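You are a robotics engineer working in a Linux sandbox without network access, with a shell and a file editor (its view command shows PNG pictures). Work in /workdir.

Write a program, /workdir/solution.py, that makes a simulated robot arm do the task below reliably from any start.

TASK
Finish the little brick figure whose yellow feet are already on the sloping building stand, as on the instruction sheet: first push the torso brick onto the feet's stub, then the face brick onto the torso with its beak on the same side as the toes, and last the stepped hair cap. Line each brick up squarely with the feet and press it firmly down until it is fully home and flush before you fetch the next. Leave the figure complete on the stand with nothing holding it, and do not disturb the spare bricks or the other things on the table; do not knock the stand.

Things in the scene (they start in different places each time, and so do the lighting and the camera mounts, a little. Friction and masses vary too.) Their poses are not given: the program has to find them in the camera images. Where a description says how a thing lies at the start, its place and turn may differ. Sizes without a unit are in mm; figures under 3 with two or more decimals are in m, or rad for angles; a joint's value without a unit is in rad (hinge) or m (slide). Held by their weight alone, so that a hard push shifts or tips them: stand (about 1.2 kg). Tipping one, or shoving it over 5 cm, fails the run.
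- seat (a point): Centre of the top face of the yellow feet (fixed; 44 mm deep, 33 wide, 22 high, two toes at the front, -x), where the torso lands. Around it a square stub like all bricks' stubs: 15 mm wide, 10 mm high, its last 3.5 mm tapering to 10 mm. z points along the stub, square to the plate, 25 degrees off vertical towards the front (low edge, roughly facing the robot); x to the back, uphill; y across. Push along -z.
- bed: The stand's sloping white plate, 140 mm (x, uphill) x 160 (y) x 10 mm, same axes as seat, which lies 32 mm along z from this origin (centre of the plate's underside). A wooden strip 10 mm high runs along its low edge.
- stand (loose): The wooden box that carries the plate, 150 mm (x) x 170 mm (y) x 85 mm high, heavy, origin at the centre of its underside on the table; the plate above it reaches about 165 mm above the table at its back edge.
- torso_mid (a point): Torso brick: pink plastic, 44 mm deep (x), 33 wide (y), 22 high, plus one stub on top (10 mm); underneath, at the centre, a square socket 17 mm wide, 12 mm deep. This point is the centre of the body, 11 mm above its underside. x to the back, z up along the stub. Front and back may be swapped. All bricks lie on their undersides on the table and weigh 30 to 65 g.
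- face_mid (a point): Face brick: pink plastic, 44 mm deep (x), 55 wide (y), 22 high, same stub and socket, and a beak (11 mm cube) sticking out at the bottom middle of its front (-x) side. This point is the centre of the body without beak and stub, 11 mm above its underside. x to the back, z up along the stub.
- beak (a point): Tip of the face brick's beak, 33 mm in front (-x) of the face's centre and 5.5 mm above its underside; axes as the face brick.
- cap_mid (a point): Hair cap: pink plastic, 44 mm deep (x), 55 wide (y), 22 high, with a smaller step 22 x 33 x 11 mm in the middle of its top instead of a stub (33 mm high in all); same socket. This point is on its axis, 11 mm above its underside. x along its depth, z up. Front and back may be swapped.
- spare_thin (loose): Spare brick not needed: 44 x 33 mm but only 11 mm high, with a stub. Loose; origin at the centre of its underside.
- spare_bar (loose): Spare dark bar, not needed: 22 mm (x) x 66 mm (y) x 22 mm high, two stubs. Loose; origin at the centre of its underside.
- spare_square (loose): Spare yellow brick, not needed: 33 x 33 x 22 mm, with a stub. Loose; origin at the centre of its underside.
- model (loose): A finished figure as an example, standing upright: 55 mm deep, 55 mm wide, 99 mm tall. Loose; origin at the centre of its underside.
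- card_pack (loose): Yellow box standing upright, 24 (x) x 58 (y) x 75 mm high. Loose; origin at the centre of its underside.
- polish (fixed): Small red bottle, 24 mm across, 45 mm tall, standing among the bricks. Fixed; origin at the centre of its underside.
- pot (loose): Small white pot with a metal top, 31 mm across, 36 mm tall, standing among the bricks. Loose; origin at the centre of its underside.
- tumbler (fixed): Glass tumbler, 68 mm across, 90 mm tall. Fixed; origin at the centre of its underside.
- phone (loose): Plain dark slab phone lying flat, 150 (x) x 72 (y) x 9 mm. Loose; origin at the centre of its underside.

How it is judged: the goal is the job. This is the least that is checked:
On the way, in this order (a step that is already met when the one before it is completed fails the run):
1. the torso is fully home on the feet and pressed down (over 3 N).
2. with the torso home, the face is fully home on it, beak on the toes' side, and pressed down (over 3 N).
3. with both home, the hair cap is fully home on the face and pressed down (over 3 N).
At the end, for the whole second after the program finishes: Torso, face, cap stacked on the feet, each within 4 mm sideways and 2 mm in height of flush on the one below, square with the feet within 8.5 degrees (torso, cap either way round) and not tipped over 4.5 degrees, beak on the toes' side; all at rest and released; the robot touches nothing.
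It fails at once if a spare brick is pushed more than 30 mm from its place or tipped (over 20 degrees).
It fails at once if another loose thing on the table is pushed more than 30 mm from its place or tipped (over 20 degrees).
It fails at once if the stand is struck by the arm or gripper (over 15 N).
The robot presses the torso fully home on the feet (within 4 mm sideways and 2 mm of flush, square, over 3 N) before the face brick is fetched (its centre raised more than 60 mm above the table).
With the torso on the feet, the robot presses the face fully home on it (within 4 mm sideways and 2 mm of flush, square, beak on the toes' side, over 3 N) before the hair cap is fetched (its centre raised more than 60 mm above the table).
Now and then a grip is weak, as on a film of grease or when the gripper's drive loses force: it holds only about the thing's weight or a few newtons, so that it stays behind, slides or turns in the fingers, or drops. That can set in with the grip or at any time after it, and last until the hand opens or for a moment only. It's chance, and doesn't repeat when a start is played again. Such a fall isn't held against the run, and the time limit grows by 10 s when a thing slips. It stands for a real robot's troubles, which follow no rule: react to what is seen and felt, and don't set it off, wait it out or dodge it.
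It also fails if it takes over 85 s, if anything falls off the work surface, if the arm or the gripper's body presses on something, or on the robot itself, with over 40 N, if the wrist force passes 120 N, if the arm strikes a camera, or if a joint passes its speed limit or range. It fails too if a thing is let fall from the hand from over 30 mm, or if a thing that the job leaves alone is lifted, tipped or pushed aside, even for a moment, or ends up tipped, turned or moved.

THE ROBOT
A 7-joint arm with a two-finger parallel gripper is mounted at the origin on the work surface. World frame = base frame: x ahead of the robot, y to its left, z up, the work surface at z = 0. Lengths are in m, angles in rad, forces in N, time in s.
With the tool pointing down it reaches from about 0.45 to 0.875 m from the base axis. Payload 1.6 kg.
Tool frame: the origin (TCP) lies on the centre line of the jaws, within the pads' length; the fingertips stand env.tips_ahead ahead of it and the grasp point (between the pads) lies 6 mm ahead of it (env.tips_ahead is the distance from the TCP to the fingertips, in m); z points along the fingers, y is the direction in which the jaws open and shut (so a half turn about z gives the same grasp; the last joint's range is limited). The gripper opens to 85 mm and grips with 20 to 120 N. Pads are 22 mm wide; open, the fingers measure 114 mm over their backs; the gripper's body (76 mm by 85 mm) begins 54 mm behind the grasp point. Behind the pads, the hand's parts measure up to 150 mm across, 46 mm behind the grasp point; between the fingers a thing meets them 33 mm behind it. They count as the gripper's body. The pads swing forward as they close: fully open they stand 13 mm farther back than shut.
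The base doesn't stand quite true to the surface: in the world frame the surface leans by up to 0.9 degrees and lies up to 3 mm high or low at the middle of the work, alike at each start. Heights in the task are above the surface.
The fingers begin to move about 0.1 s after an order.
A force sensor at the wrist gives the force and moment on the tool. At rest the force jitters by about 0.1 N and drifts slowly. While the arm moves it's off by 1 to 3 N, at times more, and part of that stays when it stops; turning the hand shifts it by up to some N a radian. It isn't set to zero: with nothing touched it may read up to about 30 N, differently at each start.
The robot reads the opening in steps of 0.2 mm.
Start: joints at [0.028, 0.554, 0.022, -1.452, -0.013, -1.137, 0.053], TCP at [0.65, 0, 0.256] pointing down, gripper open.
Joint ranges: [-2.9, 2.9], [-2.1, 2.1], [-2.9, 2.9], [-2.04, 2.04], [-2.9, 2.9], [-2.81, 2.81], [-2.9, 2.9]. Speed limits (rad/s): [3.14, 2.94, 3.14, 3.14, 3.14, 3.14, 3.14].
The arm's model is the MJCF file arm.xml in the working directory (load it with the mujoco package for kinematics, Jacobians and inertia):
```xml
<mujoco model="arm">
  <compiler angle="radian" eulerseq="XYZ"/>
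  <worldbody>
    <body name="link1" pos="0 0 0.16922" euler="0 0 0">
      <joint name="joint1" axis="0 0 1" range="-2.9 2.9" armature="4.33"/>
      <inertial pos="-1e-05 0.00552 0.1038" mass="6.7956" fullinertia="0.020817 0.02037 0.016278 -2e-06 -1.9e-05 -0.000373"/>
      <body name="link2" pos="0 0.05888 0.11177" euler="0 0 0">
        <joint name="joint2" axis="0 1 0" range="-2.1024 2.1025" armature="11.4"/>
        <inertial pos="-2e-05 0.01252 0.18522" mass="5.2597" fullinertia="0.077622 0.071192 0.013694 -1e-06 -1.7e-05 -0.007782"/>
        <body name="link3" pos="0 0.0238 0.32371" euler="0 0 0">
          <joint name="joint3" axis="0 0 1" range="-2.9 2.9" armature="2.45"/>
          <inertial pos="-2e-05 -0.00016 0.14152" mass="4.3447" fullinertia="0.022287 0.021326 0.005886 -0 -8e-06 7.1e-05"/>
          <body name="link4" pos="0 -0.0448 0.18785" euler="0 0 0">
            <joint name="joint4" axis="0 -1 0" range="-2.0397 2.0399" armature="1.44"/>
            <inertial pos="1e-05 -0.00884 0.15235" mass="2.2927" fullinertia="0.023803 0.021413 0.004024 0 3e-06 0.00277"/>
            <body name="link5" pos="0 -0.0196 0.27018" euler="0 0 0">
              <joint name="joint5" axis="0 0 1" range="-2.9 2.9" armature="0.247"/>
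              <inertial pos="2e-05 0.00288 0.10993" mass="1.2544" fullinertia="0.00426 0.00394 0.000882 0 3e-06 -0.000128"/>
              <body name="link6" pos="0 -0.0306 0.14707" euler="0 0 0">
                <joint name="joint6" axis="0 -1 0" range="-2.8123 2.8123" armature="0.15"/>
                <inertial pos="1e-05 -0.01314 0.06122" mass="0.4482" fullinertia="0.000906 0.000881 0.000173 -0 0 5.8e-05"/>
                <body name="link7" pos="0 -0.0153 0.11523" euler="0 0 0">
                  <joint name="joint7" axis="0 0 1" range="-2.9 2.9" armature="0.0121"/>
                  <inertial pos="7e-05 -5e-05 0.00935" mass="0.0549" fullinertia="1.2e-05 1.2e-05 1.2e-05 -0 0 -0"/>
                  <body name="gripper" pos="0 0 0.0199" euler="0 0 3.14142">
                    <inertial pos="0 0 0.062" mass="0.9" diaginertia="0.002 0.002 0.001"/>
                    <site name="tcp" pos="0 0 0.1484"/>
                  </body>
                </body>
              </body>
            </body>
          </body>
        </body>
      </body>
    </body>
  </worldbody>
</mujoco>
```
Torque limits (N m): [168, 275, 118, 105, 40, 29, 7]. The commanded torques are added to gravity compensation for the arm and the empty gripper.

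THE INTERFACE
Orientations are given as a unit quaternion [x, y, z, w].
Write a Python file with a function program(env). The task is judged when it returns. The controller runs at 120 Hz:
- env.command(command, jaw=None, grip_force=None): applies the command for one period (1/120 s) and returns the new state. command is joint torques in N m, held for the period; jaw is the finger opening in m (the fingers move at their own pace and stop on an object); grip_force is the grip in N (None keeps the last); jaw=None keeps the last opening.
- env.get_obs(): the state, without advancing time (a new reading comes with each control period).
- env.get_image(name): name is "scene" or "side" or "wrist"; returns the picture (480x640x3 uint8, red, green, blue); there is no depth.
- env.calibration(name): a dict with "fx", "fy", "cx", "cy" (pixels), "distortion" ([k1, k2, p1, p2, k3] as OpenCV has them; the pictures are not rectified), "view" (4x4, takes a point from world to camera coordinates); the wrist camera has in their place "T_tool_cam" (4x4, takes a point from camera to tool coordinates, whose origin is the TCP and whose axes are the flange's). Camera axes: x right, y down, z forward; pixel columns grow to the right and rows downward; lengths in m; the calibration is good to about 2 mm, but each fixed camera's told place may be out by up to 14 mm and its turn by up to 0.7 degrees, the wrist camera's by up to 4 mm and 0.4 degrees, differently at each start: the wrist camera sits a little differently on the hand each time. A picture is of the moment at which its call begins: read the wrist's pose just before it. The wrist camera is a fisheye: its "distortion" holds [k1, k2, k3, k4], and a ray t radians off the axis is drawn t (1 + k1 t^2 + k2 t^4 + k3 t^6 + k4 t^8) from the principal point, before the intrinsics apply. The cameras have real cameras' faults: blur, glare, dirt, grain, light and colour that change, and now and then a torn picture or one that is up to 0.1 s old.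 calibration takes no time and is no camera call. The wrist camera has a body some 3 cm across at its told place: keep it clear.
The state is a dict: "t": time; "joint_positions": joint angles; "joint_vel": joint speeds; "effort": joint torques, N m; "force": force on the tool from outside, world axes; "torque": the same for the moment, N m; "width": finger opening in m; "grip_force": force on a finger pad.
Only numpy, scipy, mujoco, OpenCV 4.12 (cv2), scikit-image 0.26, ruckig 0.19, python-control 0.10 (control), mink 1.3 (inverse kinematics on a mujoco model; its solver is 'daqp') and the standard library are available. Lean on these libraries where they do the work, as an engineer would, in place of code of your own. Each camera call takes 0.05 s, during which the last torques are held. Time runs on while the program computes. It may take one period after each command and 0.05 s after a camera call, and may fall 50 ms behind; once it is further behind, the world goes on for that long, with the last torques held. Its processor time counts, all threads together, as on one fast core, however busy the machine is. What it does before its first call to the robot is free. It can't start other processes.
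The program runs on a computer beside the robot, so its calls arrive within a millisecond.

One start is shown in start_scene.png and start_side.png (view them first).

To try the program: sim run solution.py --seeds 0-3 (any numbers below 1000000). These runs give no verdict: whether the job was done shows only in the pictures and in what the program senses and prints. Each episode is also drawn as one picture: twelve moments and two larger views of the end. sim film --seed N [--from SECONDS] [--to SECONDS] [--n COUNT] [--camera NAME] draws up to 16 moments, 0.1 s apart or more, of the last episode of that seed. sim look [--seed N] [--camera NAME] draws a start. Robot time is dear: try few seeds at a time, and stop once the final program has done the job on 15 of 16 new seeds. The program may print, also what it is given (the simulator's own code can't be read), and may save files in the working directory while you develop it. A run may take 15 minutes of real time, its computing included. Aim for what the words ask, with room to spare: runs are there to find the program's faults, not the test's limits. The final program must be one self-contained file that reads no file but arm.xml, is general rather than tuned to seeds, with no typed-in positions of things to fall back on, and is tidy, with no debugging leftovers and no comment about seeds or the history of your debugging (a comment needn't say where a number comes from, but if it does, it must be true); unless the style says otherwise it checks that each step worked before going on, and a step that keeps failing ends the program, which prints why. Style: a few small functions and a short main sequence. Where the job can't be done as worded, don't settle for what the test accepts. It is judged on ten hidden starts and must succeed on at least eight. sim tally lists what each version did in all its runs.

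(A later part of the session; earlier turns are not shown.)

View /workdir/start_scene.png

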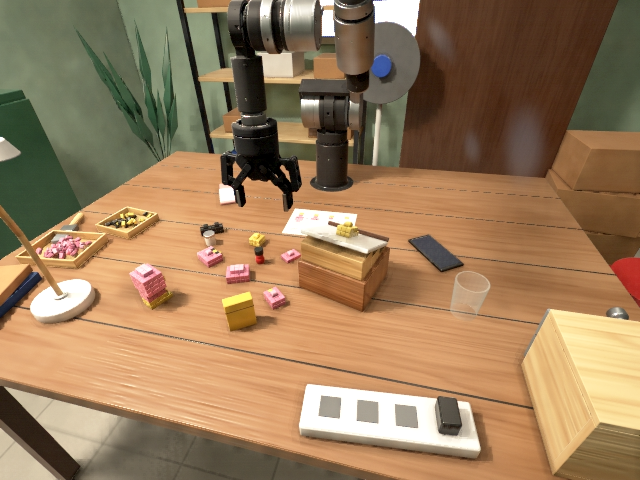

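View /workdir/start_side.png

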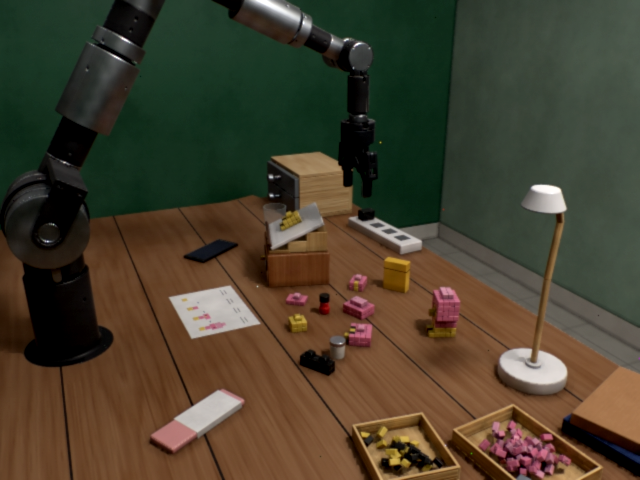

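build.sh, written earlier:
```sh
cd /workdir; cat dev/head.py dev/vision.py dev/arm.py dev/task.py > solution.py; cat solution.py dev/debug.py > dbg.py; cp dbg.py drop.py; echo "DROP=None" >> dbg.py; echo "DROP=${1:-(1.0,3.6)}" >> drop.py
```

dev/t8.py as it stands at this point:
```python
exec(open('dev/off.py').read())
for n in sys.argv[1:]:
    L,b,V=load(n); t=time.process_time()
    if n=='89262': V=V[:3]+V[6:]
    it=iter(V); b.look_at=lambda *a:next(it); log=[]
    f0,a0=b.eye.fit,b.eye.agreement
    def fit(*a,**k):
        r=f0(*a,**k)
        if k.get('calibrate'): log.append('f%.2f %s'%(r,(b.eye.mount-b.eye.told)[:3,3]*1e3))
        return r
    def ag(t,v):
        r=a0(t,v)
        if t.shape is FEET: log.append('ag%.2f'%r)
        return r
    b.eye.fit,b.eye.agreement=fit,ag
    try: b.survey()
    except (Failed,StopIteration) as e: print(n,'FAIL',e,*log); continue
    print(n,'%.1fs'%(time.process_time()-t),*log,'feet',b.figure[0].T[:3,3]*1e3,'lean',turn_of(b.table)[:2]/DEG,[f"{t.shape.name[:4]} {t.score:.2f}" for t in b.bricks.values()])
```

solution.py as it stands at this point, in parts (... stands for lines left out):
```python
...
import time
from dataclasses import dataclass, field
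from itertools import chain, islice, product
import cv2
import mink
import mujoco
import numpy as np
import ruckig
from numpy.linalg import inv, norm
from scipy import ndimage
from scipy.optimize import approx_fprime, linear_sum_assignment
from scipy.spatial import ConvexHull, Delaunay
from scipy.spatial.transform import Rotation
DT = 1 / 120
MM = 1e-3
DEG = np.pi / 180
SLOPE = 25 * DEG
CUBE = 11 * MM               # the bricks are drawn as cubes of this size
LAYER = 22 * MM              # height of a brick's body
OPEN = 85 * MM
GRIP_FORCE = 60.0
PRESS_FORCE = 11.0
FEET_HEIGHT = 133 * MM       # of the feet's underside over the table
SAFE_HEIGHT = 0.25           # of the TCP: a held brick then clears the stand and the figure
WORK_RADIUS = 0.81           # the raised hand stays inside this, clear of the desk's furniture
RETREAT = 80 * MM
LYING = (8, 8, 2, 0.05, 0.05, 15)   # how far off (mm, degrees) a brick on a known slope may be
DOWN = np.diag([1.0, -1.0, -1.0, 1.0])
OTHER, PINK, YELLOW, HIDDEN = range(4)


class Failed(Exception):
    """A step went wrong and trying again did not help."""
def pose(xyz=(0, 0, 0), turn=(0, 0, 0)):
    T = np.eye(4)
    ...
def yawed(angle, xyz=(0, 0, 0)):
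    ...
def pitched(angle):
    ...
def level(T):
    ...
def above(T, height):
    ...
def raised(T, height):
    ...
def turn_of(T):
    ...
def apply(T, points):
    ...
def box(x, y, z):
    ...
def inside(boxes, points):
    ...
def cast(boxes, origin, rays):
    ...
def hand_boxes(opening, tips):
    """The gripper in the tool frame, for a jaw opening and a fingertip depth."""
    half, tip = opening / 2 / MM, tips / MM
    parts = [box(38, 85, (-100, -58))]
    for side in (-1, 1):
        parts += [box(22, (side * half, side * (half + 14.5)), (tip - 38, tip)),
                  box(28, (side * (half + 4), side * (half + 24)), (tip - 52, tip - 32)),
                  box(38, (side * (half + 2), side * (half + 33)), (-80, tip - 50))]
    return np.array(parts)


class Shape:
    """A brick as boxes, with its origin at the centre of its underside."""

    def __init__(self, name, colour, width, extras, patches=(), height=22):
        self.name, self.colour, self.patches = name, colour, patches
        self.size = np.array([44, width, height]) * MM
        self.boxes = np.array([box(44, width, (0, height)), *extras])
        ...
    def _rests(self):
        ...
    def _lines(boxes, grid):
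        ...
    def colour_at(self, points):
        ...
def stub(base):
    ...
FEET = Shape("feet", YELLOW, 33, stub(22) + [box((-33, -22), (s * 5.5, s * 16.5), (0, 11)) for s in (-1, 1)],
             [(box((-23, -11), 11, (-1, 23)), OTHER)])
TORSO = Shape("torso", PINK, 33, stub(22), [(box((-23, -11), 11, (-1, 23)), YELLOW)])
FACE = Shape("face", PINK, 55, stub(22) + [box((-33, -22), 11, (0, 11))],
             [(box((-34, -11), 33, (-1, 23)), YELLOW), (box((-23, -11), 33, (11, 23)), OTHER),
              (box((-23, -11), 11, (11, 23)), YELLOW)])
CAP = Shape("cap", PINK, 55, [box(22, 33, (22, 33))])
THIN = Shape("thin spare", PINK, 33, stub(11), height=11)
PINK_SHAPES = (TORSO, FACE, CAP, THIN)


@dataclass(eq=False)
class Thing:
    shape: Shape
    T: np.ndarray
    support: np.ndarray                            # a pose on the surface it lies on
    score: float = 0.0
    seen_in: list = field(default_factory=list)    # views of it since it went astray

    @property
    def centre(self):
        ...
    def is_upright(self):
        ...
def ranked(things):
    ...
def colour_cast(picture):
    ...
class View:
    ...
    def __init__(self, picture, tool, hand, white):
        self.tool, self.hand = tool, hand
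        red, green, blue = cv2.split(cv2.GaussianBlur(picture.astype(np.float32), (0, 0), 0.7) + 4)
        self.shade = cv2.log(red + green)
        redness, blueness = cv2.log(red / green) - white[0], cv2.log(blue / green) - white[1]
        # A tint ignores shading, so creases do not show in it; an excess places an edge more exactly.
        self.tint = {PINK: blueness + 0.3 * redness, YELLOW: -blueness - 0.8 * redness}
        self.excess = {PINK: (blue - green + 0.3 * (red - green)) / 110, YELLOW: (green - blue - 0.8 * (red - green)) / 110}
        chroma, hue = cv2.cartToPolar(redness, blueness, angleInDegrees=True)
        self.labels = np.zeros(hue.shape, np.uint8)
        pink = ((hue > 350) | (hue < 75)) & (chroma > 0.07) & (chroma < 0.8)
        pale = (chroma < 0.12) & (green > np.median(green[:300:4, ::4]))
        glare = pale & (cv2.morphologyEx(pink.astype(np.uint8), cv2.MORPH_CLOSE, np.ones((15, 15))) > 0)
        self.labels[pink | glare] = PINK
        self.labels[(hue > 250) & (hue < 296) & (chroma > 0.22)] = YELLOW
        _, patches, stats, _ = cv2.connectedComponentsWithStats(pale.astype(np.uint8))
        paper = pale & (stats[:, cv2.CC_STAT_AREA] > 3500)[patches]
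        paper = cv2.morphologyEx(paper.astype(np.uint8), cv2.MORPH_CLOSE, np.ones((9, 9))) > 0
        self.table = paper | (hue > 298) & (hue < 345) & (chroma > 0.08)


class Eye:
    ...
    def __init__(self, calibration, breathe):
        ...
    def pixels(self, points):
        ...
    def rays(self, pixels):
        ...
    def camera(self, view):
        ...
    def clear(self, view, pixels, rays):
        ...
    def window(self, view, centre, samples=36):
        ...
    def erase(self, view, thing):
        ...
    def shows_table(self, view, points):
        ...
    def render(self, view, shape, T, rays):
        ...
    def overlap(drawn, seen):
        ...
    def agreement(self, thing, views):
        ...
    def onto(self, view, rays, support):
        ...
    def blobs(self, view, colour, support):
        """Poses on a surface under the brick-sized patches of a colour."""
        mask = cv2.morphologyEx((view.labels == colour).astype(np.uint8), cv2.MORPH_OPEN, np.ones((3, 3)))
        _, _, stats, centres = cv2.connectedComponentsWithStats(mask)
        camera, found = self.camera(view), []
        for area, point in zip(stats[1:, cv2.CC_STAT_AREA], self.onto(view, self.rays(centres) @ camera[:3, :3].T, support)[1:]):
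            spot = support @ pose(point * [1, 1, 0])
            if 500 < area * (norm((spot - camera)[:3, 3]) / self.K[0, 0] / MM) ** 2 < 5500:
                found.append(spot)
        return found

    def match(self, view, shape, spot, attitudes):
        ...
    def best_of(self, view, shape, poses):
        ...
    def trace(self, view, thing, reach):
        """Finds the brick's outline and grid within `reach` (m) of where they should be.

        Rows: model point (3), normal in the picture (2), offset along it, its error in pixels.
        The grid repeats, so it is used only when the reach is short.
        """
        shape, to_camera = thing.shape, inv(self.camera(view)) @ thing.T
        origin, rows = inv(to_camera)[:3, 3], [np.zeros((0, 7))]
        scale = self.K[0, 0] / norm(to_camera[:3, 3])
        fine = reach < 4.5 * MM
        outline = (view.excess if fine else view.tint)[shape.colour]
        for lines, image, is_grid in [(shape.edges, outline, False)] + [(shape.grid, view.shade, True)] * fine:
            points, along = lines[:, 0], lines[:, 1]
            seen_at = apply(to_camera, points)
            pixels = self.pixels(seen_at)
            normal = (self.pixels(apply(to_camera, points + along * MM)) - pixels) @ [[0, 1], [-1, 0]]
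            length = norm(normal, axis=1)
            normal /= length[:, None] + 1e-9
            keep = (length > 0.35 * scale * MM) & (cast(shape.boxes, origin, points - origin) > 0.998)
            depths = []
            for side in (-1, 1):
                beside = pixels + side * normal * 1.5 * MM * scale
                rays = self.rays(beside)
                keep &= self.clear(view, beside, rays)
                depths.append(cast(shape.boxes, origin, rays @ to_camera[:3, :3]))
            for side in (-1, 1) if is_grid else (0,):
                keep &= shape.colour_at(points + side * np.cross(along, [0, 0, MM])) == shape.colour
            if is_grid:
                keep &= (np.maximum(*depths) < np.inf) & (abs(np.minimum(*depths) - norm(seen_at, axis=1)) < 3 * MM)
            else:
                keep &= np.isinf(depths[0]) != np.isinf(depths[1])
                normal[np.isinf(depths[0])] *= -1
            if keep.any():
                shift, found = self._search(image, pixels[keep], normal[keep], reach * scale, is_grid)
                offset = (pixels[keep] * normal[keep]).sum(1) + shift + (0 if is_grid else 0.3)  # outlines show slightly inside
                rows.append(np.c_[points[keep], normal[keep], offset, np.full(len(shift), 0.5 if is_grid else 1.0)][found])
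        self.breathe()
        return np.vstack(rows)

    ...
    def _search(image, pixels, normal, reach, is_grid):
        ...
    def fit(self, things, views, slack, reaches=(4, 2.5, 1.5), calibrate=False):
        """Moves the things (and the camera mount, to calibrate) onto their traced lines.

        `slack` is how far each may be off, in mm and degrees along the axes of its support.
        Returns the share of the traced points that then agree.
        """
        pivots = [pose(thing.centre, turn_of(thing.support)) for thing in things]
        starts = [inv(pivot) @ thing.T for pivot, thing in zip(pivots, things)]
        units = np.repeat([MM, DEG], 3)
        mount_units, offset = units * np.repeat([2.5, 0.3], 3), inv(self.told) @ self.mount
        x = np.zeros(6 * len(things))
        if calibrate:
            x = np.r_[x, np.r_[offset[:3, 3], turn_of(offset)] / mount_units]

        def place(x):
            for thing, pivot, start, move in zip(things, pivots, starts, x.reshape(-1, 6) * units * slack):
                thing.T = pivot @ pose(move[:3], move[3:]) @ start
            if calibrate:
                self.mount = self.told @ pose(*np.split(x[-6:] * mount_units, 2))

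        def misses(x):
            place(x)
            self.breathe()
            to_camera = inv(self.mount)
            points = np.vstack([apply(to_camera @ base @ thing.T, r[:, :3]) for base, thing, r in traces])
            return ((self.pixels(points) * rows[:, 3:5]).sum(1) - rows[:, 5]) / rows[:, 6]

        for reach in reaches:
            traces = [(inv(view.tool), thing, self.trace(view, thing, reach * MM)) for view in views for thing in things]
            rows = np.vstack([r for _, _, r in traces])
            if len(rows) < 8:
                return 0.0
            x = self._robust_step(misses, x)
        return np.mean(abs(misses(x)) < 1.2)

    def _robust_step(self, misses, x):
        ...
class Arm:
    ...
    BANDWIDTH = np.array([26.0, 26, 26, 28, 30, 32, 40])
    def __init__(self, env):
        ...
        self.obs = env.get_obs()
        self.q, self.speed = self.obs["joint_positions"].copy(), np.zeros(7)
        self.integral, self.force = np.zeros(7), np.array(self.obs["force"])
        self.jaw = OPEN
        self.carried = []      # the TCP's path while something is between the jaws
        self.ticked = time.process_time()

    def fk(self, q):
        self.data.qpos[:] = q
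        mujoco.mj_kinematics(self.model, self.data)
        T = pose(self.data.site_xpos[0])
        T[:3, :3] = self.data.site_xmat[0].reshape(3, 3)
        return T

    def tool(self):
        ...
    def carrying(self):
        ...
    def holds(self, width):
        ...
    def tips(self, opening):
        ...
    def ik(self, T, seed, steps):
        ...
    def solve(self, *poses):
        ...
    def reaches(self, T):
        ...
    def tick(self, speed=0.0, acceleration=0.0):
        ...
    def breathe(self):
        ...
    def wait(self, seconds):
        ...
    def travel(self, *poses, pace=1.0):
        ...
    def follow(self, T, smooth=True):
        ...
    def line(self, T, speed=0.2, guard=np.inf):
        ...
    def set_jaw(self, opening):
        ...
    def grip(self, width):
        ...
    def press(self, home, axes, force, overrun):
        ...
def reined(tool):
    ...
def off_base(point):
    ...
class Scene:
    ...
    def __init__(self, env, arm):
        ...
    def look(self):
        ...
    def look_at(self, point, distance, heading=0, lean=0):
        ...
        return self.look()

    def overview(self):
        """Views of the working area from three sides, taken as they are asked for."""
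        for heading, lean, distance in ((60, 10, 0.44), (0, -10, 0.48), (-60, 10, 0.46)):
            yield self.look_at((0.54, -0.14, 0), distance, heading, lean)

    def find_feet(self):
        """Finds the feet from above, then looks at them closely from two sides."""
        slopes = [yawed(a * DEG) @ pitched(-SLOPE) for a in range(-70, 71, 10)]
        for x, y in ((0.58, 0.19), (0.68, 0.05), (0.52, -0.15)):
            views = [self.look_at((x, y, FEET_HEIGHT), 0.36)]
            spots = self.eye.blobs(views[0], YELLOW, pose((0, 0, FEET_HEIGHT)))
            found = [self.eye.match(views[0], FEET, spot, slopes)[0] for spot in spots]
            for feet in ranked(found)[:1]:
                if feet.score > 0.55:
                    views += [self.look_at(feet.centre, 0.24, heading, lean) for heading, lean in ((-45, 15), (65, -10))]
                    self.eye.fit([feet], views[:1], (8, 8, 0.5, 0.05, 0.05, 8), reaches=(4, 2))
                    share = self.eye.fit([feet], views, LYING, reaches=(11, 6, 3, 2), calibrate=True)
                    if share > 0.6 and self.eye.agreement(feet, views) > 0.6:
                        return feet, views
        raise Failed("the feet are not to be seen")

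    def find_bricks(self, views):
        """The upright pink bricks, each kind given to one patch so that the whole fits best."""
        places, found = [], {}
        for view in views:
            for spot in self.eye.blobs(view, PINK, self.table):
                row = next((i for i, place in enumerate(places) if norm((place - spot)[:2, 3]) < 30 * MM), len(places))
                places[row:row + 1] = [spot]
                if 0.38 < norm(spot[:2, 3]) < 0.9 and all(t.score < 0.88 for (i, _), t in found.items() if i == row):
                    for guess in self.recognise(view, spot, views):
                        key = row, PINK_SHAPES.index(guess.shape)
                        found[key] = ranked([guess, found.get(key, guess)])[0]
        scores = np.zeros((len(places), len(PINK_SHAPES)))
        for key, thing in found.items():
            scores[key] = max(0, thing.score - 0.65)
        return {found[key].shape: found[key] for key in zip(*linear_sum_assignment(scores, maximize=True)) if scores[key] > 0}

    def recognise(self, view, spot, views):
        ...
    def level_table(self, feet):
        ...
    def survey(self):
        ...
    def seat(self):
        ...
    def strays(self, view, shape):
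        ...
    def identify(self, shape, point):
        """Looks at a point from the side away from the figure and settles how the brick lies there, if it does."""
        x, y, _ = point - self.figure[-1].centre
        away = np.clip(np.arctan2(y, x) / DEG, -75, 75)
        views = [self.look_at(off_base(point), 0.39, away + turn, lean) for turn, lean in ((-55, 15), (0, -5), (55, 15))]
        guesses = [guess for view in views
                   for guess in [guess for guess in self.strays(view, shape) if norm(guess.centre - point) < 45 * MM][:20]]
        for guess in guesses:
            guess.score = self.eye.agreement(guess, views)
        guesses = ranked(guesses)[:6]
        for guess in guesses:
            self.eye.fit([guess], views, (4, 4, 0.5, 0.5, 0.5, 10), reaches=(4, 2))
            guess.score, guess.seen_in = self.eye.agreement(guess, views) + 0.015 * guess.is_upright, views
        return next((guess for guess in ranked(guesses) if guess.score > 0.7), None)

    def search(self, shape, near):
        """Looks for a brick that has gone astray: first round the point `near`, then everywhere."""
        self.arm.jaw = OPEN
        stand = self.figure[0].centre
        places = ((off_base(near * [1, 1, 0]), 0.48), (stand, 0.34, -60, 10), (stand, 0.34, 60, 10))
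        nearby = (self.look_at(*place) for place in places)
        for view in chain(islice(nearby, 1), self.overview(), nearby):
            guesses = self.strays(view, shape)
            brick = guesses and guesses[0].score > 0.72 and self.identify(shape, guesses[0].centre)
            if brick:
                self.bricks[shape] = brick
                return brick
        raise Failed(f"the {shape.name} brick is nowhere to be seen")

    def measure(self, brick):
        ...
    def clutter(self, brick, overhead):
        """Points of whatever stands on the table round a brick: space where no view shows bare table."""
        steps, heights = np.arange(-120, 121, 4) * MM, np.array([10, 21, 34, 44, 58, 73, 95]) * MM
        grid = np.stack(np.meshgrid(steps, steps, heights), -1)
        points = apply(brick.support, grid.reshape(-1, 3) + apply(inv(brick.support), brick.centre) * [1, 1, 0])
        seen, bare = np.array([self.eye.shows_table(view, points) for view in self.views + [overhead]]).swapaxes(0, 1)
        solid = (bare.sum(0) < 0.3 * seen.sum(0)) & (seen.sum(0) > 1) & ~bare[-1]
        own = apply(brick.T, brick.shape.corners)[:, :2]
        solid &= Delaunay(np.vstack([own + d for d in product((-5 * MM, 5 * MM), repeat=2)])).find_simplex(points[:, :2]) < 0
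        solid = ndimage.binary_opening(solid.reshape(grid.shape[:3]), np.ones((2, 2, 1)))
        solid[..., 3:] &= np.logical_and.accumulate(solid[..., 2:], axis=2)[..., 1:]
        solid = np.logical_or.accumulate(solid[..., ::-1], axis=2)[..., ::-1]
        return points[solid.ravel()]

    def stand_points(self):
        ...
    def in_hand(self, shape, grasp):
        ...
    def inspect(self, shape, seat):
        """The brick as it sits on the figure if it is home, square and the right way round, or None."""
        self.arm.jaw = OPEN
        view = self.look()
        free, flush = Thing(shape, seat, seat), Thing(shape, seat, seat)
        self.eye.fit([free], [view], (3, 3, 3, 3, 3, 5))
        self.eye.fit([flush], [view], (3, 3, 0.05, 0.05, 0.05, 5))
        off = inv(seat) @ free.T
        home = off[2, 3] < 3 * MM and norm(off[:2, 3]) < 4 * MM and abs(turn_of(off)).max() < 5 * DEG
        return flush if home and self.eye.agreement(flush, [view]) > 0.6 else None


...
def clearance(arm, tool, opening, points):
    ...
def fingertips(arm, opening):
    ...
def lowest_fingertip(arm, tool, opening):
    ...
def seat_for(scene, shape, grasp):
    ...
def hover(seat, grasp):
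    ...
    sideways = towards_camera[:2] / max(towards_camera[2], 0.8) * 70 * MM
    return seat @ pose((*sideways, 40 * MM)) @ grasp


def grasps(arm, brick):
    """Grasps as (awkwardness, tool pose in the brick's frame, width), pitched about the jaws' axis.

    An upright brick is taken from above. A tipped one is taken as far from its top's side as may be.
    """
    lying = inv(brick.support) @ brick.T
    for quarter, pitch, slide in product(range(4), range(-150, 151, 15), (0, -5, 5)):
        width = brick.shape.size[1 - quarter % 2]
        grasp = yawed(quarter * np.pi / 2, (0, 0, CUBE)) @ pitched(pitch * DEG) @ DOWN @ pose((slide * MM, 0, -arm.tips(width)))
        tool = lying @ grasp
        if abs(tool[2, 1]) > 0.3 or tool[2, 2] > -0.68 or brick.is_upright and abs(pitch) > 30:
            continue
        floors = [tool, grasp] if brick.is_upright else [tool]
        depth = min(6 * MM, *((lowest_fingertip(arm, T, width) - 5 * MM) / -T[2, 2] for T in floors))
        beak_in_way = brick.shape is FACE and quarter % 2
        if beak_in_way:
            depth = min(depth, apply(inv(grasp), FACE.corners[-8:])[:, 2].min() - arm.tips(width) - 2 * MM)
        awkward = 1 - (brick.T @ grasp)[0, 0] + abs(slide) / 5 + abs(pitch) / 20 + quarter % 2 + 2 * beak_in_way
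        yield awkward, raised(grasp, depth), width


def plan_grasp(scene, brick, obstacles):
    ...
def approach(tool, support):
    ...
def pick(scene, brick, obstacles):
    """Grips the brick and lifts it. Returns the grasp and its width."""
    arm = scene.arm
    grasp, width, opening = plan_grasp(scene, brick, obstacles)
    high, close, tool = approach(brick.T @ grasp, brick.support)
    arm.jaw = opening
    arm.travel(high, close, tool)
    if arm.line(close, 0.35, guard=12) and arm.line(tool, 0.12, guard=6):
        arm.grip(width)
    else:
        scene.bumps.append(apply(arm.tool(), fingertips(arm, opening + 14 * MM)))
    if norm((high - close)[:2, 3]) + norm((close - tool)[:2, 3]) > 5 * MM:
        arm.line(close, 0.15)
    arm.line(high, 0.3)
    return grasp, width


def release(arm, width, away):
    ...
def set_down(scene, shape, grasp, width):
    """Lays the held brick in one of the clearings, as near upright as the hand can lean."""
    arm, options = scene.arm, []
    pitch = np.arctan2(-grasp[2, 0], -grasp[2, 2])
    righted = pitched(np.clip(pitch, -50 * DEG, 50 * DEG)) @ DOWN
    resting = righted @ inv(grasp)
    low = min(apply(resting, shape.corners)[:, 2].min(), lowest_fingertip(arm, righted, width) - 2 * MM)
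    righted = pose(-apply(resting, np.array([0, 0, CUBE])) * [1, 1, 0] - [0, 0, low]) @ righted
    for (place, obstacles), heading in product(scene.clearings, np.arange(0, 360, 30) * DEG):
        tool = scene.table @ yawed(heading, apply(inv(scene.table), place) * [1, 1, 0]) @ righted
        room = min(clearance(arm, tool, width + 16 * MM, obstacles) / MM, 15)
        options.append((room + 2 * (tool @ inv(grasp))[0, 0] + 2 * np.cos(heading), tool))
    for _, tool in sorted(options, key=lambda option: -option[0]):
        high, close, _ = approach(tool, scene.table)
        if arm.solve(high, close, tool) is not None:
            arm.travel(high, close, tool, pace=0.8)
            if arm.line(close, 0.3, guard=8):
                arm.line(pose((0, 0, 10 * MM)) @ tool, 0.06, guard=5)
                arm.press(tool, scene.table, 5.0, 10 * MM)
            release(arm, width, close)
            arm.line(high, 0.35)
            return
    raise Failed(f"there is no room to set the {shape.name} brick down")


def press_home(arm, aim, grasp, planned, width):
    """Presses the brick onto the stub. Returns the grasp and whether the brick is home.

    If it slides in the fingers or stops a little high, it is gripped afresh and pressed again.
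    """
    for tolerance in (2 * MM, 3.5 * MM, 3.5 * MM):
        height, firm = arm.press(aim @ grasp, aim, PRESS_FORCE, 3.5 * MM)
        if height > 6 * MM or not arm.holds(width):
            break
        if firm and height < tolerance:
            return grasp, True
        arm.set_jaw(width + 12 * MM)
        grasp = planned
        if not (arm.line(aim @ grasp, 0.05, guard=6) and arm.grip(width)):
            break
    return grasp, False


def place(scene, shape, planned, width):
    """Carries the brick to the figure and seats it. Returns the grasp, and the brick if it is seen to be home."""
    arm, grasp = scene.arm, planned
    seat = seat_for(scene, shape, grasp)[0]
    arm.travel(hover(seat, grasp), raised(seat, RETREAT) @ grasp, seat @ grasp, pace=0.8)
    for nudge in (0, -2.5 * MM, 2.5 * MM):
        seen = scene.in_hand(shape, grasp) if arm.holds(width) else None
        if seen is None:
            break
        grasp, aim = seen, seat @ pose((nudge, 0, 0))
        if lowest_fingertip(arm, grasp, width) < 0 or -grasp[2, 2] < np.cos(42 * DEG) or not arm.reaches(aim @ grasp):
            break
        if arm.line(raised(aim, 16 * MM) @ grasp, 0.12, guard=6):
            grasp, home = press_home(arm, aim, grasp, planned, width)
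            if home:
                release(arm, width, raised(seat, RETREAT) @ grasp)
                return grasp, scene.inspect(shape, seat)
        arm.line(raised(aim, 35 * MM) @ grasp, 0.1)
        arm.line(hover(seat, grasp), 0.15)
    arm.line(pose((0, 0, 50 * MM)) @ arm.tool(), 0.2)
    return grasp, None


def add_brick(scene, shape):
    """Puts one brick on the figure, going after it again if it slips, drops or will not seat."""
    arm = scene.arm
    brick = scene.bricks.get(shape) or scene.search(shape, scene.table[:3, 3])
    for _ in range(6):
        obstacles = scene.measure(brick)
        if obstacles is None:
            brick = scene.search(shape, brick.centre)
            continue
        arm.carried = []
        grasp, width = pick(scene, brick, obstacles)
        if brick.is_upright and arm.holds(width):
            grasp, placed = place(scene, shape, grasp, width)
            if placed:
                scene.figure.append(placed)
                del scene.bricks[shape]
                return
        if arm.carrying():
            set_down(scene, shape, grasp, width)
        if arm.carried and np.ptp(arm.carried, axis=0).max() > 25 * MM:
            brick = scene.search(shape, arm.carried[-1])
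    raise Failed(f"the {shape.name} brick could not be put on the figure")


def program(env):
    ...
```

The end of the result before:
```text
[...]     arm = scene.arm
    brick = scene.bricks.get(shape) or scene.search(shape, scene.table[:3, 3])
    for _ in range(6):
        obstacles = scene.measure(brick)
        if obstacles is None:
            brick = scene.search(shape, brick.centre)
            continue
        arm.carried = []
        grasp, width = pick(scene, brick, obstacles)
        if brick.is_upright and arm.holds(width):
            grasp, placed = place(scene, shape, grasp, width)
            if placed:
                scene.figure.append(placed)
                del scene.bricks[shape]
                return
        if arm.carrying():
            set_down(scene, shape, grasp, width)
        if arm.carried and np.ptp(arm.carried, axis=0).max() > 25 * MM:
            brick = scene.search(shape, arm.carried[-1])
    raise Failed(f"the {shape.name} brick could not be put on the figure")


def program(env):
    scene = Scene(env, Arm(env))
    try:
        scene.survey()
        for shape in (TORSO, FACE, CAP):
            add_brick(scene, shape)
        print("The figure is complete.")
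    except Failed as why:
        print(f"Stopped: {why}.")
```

```bash
cd /workdir; python - <<'E'
exec(open('/workdir/dev/ed.py').read())
sub('head','GRIP_FORCE = 60.0\nPRESS_FORCE = 11.0','GRIP_FORCE = 60.0            # N\nPRESS_FORCE = 11.0           # N')
sub('head','RETREAT = 80 * MM\n','RETREAT = 80 * MM            # how far the hand backs off the figure\n')
sub('head','''    """A brick as boxes, with its origin at the centre of its underside."""''','''    """A brick as boxes (origin at the centre of its underside) with patches of other colours."""''')
sub('head','''class Thing:
''','''class Thing:
    """A brick at a pose, and how well that matches the pictures."""
''')
sub('vision','''        self.excess = {PINK: (blue - green + 0.3 * (red - green)) / 110, YELLOW: (green - blue - 0.8 * (red - green)) / 110}
''','''        extra_red, extra_blue = (red - green) / 110, (blue - green) / 110
        self.excess = {PINK: extra_blue + 0.3 * extra_red, YELLOW: -extra_blue - 0.8 * extra_red}

''')
sub('vision','''        _, patches, stats''','''
        _, patches, stats''')
sub('vision','''        for area, point in zip(stats[1:, cv2.CC_STAT_AREA], self.onto(view, self.rays(centres) @ camera[:3, :3].T, support)[1:]):''','''        points = self.onto(view, self.rays(centres) @ camera[:3, :3].T, support)
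        for area, point in zip(stats[1:, cv2.CC_STAT_AREA], points[1:]):''')
method('vision','trace','''    def visible(self, view, shape, to_camera, is_grid):
        """The outline or grid samples that show in a view: model points, pixels and (outward) normals."""
        points, along = (shape.grid if is_grid else shape.edges).swapaxes(0, 1)
        origin, scale = inv(to_camera)[:3, 3], self.K[0, 0] / norm(to_camera[:3, 3])
        pixels = self.pixels(apply(to_camera, points))
        normal = (self.pixels(apply(to_camera, points + along * MM)) - pixels) @ [[0, 1], [-1, 0]]
        length = norm(normal, axis=1)
        normal /= length[:, None] + 1e-9
        keep = (length > 0.35 * scale * MM) & (cast(shape.boxes, origin, points - origin) > 0.998)
        depths = []
        for side in (-1, 1):
            beside = pixels + side * normal * 1.5 * MM * scale
            rays = self.rays(beside)
            keep &= self.clear(view, beside, rays)
            keep &= shape.colour_at(points + is_grid * side * np.cross(along, [0, 0, MM])) == shape.colour
            depths.append(cast(shape.boxes, origin, rays @ to_camera[:3, :3]))
        if is_grid:
            keep &= (np.maximum(*depths) < np.inf) & (abs(np.minimum(*depths) - norm(points - origin, axis=1)) < 3 * MM)
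        else:
            keep &= np.isinf(depths[0]) != np.isinf(depths[1])
            normal[np.isinf(depths[0])] *= -1
        return points[keep], pixels[keep], normal[keep]

    def trace(self, view, thing, reach):
        """Finds the brick's outline and grid within `reach` (m) of where they should be.

        Rows: model point (3), normal in the picture (2), offset along it, its error in pixels.
        The grid repeats, so it is used only when the reach is short.
        """
        to_camera, rows = inv(self.camera(view)) @ thing.T, [np.zeros((0, 7))]
        fine = reach < 4.5 * MM
        outline = (view.excess if fine else view.tint)[thing.shape.colour]
        for image, is_grid in [(outline, False)] + [(view.shade, True)] * fine:
            points, pixels, normal = self.visible(view, thing.shape, to_camera, is_grid)
            if len(points):
                shift, found = self._search(image, pixels, normal, reach * self.K[0, 0] / norm(to_camera[:3, 3]), is_grid)
                inset, error = (0, 0.5) if is_grid else (0.3, 1.0)  # outlines show slightly inside the brick
                offset = (pixels * normal).sum(1) + shift + inset
                rows.append(np.c_[points, normal, offset, np.full(len(points), error)][found])
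        self.breathe()
        return np.vstack(rows)
''')
sub('vision','''                shift, found = self._search(image, pixels, normal, reach * self.K[0, 0] / norm(to_camera[:3, 3]), is_grid)''','''                shift, found = self._search(image, pixels, normal, reach * scale, is_grid)''')
sub('vision','''        fine = reach < 4.5 * MM
''','''        scale, fine = self.K[0, 0] / norm(to_camera[:3, 3]), reach < 4.5 * MM
''')
sub('vision','''self.trace(view, thing, reach * MM)) for view in views for thing in things]''','''self.trace(view, thing, reach * MM))
                      for view, thing in product(views, things)]''')
sub('vision','''        Returns the share of the traced''','''        There is one round of tracing and solving for each of the `reaches` (mm).
        Returns the share of the traced''')
method('task','find_feet','''    def find_feet(self):
        """Finds the feet from above, then looks at them closely from two sides."""
        slopes = [yawed(a * DEG) @ pitched(-SLOPE) for a in range(-70, 71, 10)]
        for x, y in ((0.58, 0.19), (0.68, 0.05), (0.52, -0.15)):
            view = self.look_at((x, y, FEET_HEIGHT), 0.36)
            spots = self.eye.blobs(view, YELLOW, pose((0, 0, FEET_HEIGHT)))
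            found = ranked(self.eye.match(view, FEET, spot, slopes)[0] for spot in spots)
            if found and found[0].score > 0.55:
                feet = found[0]
                views = [view] + [self.look_at(feet.centre, 0.24, *side) for side in ((-45, 15), (65, -10))]
                self.eye.fit([feet], [view], (8, 8, 0.5, 0.05, 0.05, 8), reaches=(4, 2))
                share = self.eye.fit([feet], views, LYING, reaches=(11, 6, 3, 2), calibrate=True)
                if share > 0.6 and self.eye.agreement(feet, views) > 0.6:
                    return feet, views
        raise Failed("the feet are not to be seen")
''')
sub('task','''                places[row:row + 1] = [spot]
''','''                if row == len(places):
                    places.append(spot)
''')
sub('task','''        return {found[key].shape: found[key] for key in zip(*linear_sum_assignment(scores, maximize=True)) if scores[key] > 0}''','''        chosen = zip(*linear_sum_assignment(scores, maximize=True))
        return {found[key].shape: found[key] for key in chosen if scores[key] > 0}''')
sub('task','''-75, 75)
        views = [self.look_at(off_base(point), 0.39, away + turn, lean) for turn, lean in ((-55, 15), (0, -5), (55, 15))]
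        guesses = [guess for view in views
                   for guess in [guess for guess in self.strays(view, shape) if norm(guess.centre - point) < 45 * MM][:20]]
''','''-60, 60)
        views, guesses = [], []
        for turn, lean in ((-55, 15), (0, -5), (55, 15)):
            views.append(self.look_at(off_base(point), 0.39, away + turn, lean))
            guesses += [guess for guess in self.strays(views[-1], shape) if norm(guess.centre - point) < 45 * MM][:20]
''')
sub('task','''        self.arm.jaw = OPEN
        stand =''','''        self.arm.report(f"looking for the {shape.name} brick")
        self.arm.jaw = OPEN
        stand =''')
sub('task','''        solid &= Delaunay(np.vstack([own + d for d in product((-5 * MM, 5 * MM), repeat=2)])).find_simplex(points[:, :2]) < 0
''','''        footprint = Delaunay(np.vstack([own + margin for margin in product((-5 * MM, 5 * MM), repeat=2)]))
        solid &= footprint.find_simplex(points[:, :2]) < 0
''')
sub('task','''        solid[..., 3:] &=''','''        # A high point needs something under it, and all that is under a solid point is solid.
        solid[..., 3:] &=''')
sub('task','''        return flush if home and self.eye.agreement(flush, [view]) > 0.6 else None''','''        rival = self.eye.agreement(Thing(shape, flush.T @ yawed(np.pi), seat), [view]) if shape is FACE else 0
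        return flush if home and self.eye.agreement(flush, [view]) > max(0.6, rival) else None''')
sub('task','''if it is home, square and the right way round, or None.''','''if it is home and square, with any beak to the front; or None.''')
sub('task','A tipped one is taken as far from its top\'s side as may be.','A tipped one is taken from as near its top as the hand can lean.')
sub('task','''        grasp = yawed(quarter * np.pi / 2, (0, 0, CUBE)) @ pitched(pitch * DEG) @ DOWN @ pose((slide * MM, 0, -arm.tips(width)))
''','''        pointing = yawed(quarter * np.pi / 2, (0, 0, CUBE)) @ pitched(pitch * DEG) @ DOWN
        grasp = pointing @ pose((slide * MM, 0, -arm.tips(width)))
''')
sub('task','''            depth = min(depth, apply(inv(grasp), FACE.corners[-8:])[:, 2].min() - arm.tips(width) - 2 * MM)''','''            beak = FACE.corners[FACE.corners[:, 0] < -30 * MM]
            depth = min(depth, apply(inv(pointing), beak)[:, 2].min() - 2 * MM)''')
sub('task','''    else:
        scene.bumps''','''    else:
        arm.report("the fingers met something on the way down")
        scene.bumps''')
sub('task','''    arm, options = scene.arm, []
''','''    arm, options = scene.arm, []
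    arm.report(f"setting the {shape.name} brick down")
''')
sub('task','''        arm.set_jaw(width + 12 * MM)
''','''        arm.report(f"the brick {'stopped high' if firm else 'slid in the fingers'}: gripping afresh")
        arm.set_jaw(width + 12 * MM)
''')
sub('task','''        arm.line(raised(aim, 35 * MM) @ grasp, 0.1)
''','''        arm.report(f"the {shape.name} brick did not go home")
        arm.line(raised(aim, 35 * MM) @ grasp, 0.1)
''')
sub('task','''                del scene.bricks[shape]
''','''                del scene.bricks[shape]
                arm.report(f"the {shape.name} brick is pressed home")
''')
sub('task','''        if arm.carrying():
            set_down(scene, shape, grasp, width)
''','''        if arm.carrying():
            set_down(scene, shape, grasp, width)
        elif arm.jaw == 0:
            arm.report(f"the {shape.name} brick slipped out of the hand")
''')
sub('arm','''    def fk(self''','''    def report(self, event):
        print(f"{self.obs['t']:5.1f} s: {event}")

    def fk(self''')
E
sh dev/build.sh; awk 'length>120{print FNR": "length}' solution.py; cat > dev/t15.py <<'E'
exec(open('dev/off.py').read())
for n in sys.argv[1:]:
    L,b,V=load(n); b.eye.mount=L['mount']; out=[]
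    for e in L['ev']:
        if e[0]=='hand' and e[1]=='face':
            v=V[e[3]+1]; b.look=lambda:v; seat=raised(L['feet'],.044)@pose((-.001,0,0)); r=b.inspect(FACE,seat)
            print(n,r is not None,'%.2f %.2f'%(b.eye.agreement(r,[v]),b.eye.agreement(Thing(FACE,r.T@yawed(np.pi),seat),[v])),b.inspect(FACE,seat@yawed(np.pi)) is not None)
E
python dev/t15.py 13333 12766 99869 9157 87528 89262 4096 67598 78496 97222 55390; python dev/t8.py 97222 29772 13333| sed 's/f0.*feet//'; cat dev/arm.py
```

```text
13333 True 0.89 0.60 False
12766 True 0.83 0.55 False
99869 True 0.88 0.63 False
9157 True 0.82 0.56 False
87528 True 0.82 0.57 False
89262 True 0.85 0.61 False
4096 True 0.84 0.60 False
67598 True 0.81 0.58 False
78496 True 0.80 0.58 False
97222 True 0.85 0.62 False
55390 True 0.83 0.56 False
97222 2.3s  [692.9 171.4 136.3] lean [ 0.  -0.5] ['tors 0.87', 'cap 0.90', 'thin 0.90', 'face 0.90']
29772 2.3s  [532.4 258.3 132.4] lean [-0.2 -0.7] ['thin 0.90', 'cap 0.93', 'face 0.88', 'tors 0.88']
13333 2.6s  [620.4 258.9 136.4] lean [ 0.  -0.5] ['thin 0.91', 'cap 0.95', 'tors 0.90', 'face 0.87']
# ---------------------------------------------------------------- arm

class Arm:
    """Joint-space servo with free moves, straight moves and a force-guided press."""

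    BANDWIDTH = np.array([26.0, 26, 26, 28, 30, 32, 40])

    def __init__(self, env):
        self.env = env
        self.model = mujoco.MjModel.from_xml_path("arm.xml")
        self.model.jnt_range[:] += [0.03, -0.03]
        self.data = mujoco.MjData(self.model)
        self.config = mink.Configuration(self.model)
        self.limits = [mink.ConfigurationLimit(self.model)]
        self.tcp_task = mink.FrameTask("tcp", "site", 1.0, 0.3)
        self.elbow_task = mink.PostureTask(self.model, cost=[0, 0, 1, 0, 0, 0, 0])
        self.obs = env.get_obs()
        self.q, self.speed = self.obs["joint_positions"].copy(), np.zeros(7)
        self.integral, self.force = np.zeros(7), np.array(self.obs["force"])
        self.jaw = OPEN
        self.carried = []      # the TCP's path while something is between the jaws
        self.ticked = time.process_time()

    def report(self, event):
        print(f"{self.obs['t']:5.1f} s: {event}")

    def fk(self, q):
        self.data.qpos[:] = q
        mujoco.mj_kinematics(self.model, self.data)
        T = pose(self.data.site_xpos[0])
        T[:3, :3] = self.data.site_xmat[0].reshape(3, 3)
        return T

    def tool(self):
        return self.fk(self.obs["joint_positions"])

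    def carrying(self):
        return self.jaw == 0 and self.obs["width"] > 5 * MM

    def holds(self, width):
        return self.jaw == 0 and abs(self.obs["width"] - width) < 3.5 * MM

    def tips(self, opening):
        """How far the fingertips stand ahead of the TCP: they swing back as they open."""
        return self.env.tips_ahead - 13 * MM * (max(opening, 0) / OPEN) ** 2.6

    def ik(self, T, seed, steps):
        """Joint angles for a tool pose, with joint 3 kept as in `seed`."""
        self.config.update(seed)
        self.tcp_task.set_target(mink.SE3.from_matrix(T))
        self.elbow_task.set_target(seed)
        for _ in range(steps):
            step = mink.solve_ik(self.config, [self.tcp_task, self.elbow_task], 1.0, "daqp", 1e-6, limits=self.limits)
            self.config.integrate_inplace(step / max(1, abs(step).max() / 0.4), 1.0)
            if abs(step).max() < 1e-4:
                break
        return self.config.q.copy()

    def solve(self, *poses):
        """Joint angles for the first pose from which all the poses are in reach, or None.

        Close to the base the elbow has to swing aside (joint 3) to stay in its range.
        """
        last = poses[-1]
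        bearing = np.arctan2(last[1, 3], last[0, 3])
        roll = (bearing - np.arctan2(last[0, 1], -last[1, 1]) + np.pi) % (2 * np.pi) - np.pi
        for swing in sorted(np.arange(-1.5, 1.6, 0.25), key=abs):
            q = np.array([bearing, 0.5, swing, -1.5, 0, -1.1, np.clip(roll, -2.8, 2.8)])
            for T in reversed(poses):
                q = self.ik(T, q, 14)
                self.breathe()
                miss = inv(T) @ self.fk(q)
                spare = self.model.jnt_range[:, 1] - abs(q)
                if norm(miss[:3, 3]) > 0.2 * MM or norm(turn_of(miss)) > 0.2 * DEG or spare.min() < 0.02 or q[5] > -0.2:
                    break
            else:
                return q
        return None

    def reaches(self, T):
        """Whether a nearby tool pose can be reached without changing posture."""
        return norm(inv(T) @ self.fk(self.ik(T, self.q, 14)) - np.eye(4)) < 3e-3

    def tick(self, speed=0.0, acceleration=0.0):
        """One control period towards the joint target self.q."""
        q, w = self.obs["joint_positions"], self.BANDWIDTH
        error = self.q - q
        self.integral += w ** 3 / 6 * error * DT
        wanted = acceleration + w ** 2 * error + 1.6 * w * (speed - self.obs["joint_vel"]) + self.integral
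        self.data.qpos[:] = q
        mujoco.mj_forward(self.model, self.data)
        torque = np.zeros(7)
        mujoco.mj_mulM(self.model, self.data, torque, wanted)
        self.obs = self.env.command(torque, jaw=self.jaw, grip_force=GRIP_FORCE)
        self.force += 0.4 * (self.obs["force"] - self.force)
        if self.carrying():
            self.carried.append(self.data.site_xpos[0].copy())
        self.speed = np.zeros(7) + speed
        self.ticked = time.process_time()

    def breathe(self):
        """Keeps the servo running during long computations."""
        if time.process_time() - self.ticked > 0.7 * DT:
            self.tick()

    def wait(self, seconds):
        for _ in range(round(seconds / DT)):
            self.tick()

    def travel(self, *poses, pace=1.0):
        """Free move to the first pose, in a posture that also reaches the others.

        The path in joint space is bent upwards so that the tool arches instead of sagging.
        """
        start, goal = self.q, self.solve(*poses)
        if goal is None:
            raise Failed(f"{np.round(poses[-1][:3, 3], 3)} is out of reach")
        halfway = (start + goal) / 2
        middle, a, b = self.fk(halfway), self.fk(start)[:3, 3], self.fk(goal)[:3, 3]
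        height = max(middle[2, 3], (a[2] + b[2]) / 2 + 0.05 * norm(b - a))
        chord, bend = goal - start, 4 * (self.ik(above(middle, height), halfway, 14) - halfway)
        rate = np.maximum(abs(chord) + 0.5 * abs(bend), 1e-3)
        plan, path = ruckig.InputParameter(1), ruckig.Trajectory(1)
        plan.current_position, plan.target_position = [0.0], [1.0]
        plan.max_velocity, plan.max_acceleration, plan.max_jerk = (
            [(np.repeat(limit, [4, 3]) / rate).min() * pace ** order]
            for order, limit in enumerate(([1.1, 2.0], [2.5, 6.0], [15.0, 40.0]), 1))
        ruckig.Ruckig(1).calculate(plan, path)
        for t in np.arange(0, path.duration + DT, DT):
            (s,), (ds,), (dds,) = path.at_time(t)
            self.q, tangent = start + s * chord + s * (1 - s) * bend, chord + (1 - 2 * s) * bend
            self.tick(tangent * ds, tangent * dds - 2 * bend * ds ** 2)

    def follow(self, T, smooth=True):
        q = self.ik(T, self.q, 2)
        speed = np.clip((q - self.q) / DT, -2.2, 2.2)
        self.q = self.q + speed * DT
        self.tick(speed, np.clip((speed - self.speed) / DT, -8, 8) if smooth else 0.0)

    def line(self, T, speed=0.2, guard=np.inf):
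        """Straight move; stops and returns False if the wrist force changes by over `guard`."""
        start, rest = self.fk(self.q), self.force.copy()
        move = inv(start) @ T
        shift, turn = move[:3, 3], turn_of(move)
        seconds = max(1.5 * norm(shift) / speed, 3 * np.sqrt(norm(shift) / speed / 8), 1.5 * norm(turn), 0.2)
        for s in np.linspace(0, 1, round(seconds / DT))[1:]:
            s = s ** 3 * (10 - 15 * s + 6 * s ** 2)
            self.follow(start @ pose(s * shift, s * turn))
            if norm(self.force - rest) > guard:
                self.q = self.obs["joint_positions"].copy()
                return False
        return True

    def set_jaw(self, opening):
        """Moves the fingers and waits until they have stopped."""
        self.jaw = opening
        self.wait(0.2)
        for _ in range(25):
            before = self.obs["width"]
            self.wait(0.07)
            if abs(self.obs["width"] - before) < 0.3 * MM:
                break

    def grip(self, width):
        """Shuts the jaws, backing off as the pads swing forward; lets go again unless they stop at `width`."""
        start, rest, back = self.fk(self.q), self.force.copy(), 0.0
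        opening, self.jaw = self.jaw, 0.0
        for _ in range(round(0.55 / DT)):
            push = -start[:3, 2] @ (self.force - rest)
            back += np.clip(1.5 * (push - 2), 0, 20) * MM * DT
            self.follow(raised(start, -back), smooth=False)
        if not self.holds(width):
            self.set_jaw(opening)
        return self.holds(width)

    def press(self, home, axes, force, overrun):
        """Lowers the tool along -z of `axes` towards `home`, giving way sideways, until it
        has held `force`, then eases off. Returns its height over `home` and whether it held."""
        R = axes[:3, :3]
        self.wait(0.15)
        rest, held = self.force.copy(), 0.0
        offset = R.T @ (self.fk(self.q) - home)[:3, 3]
        for _ in range(round(4 / DT)):
            felt = R.T @ (self.force - rest)
            sideways = felt[:2] - np.clip(felt[:2], -1.5, 1.5)
            fastest = np.clip(4 * abs(offset[2]), 7 * MM, 18 * MM)
            offset[:2] = np.clip(offset[:2] + np.clip(1.5 * sideways, -10, 10) * MM * DT, -5 * MM, 5 * MM)
            offset[2] -= fastest * np.clip(1 - felt[2] / force, -1, 1) * DT
            self.follow(pose(R @ offset) @ home, smooth=False)
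            held = held + DT if felt[2] > 0.75 * force else 0.0
            if held > 0.4 or offset[2] < -overrun:
                break
        height = R[:, 2] @ (self.tool() - home)[:3, 3]
        for _ in range(round(0.5 / DT)):
            if R[:, 2] @ (self.force - rest) < 3:
                break
            offset[2] += 5 * MM * DT
            self.follow(pose(R @ offset) @ home, smooth=False)
        return height, held > 0.4
```

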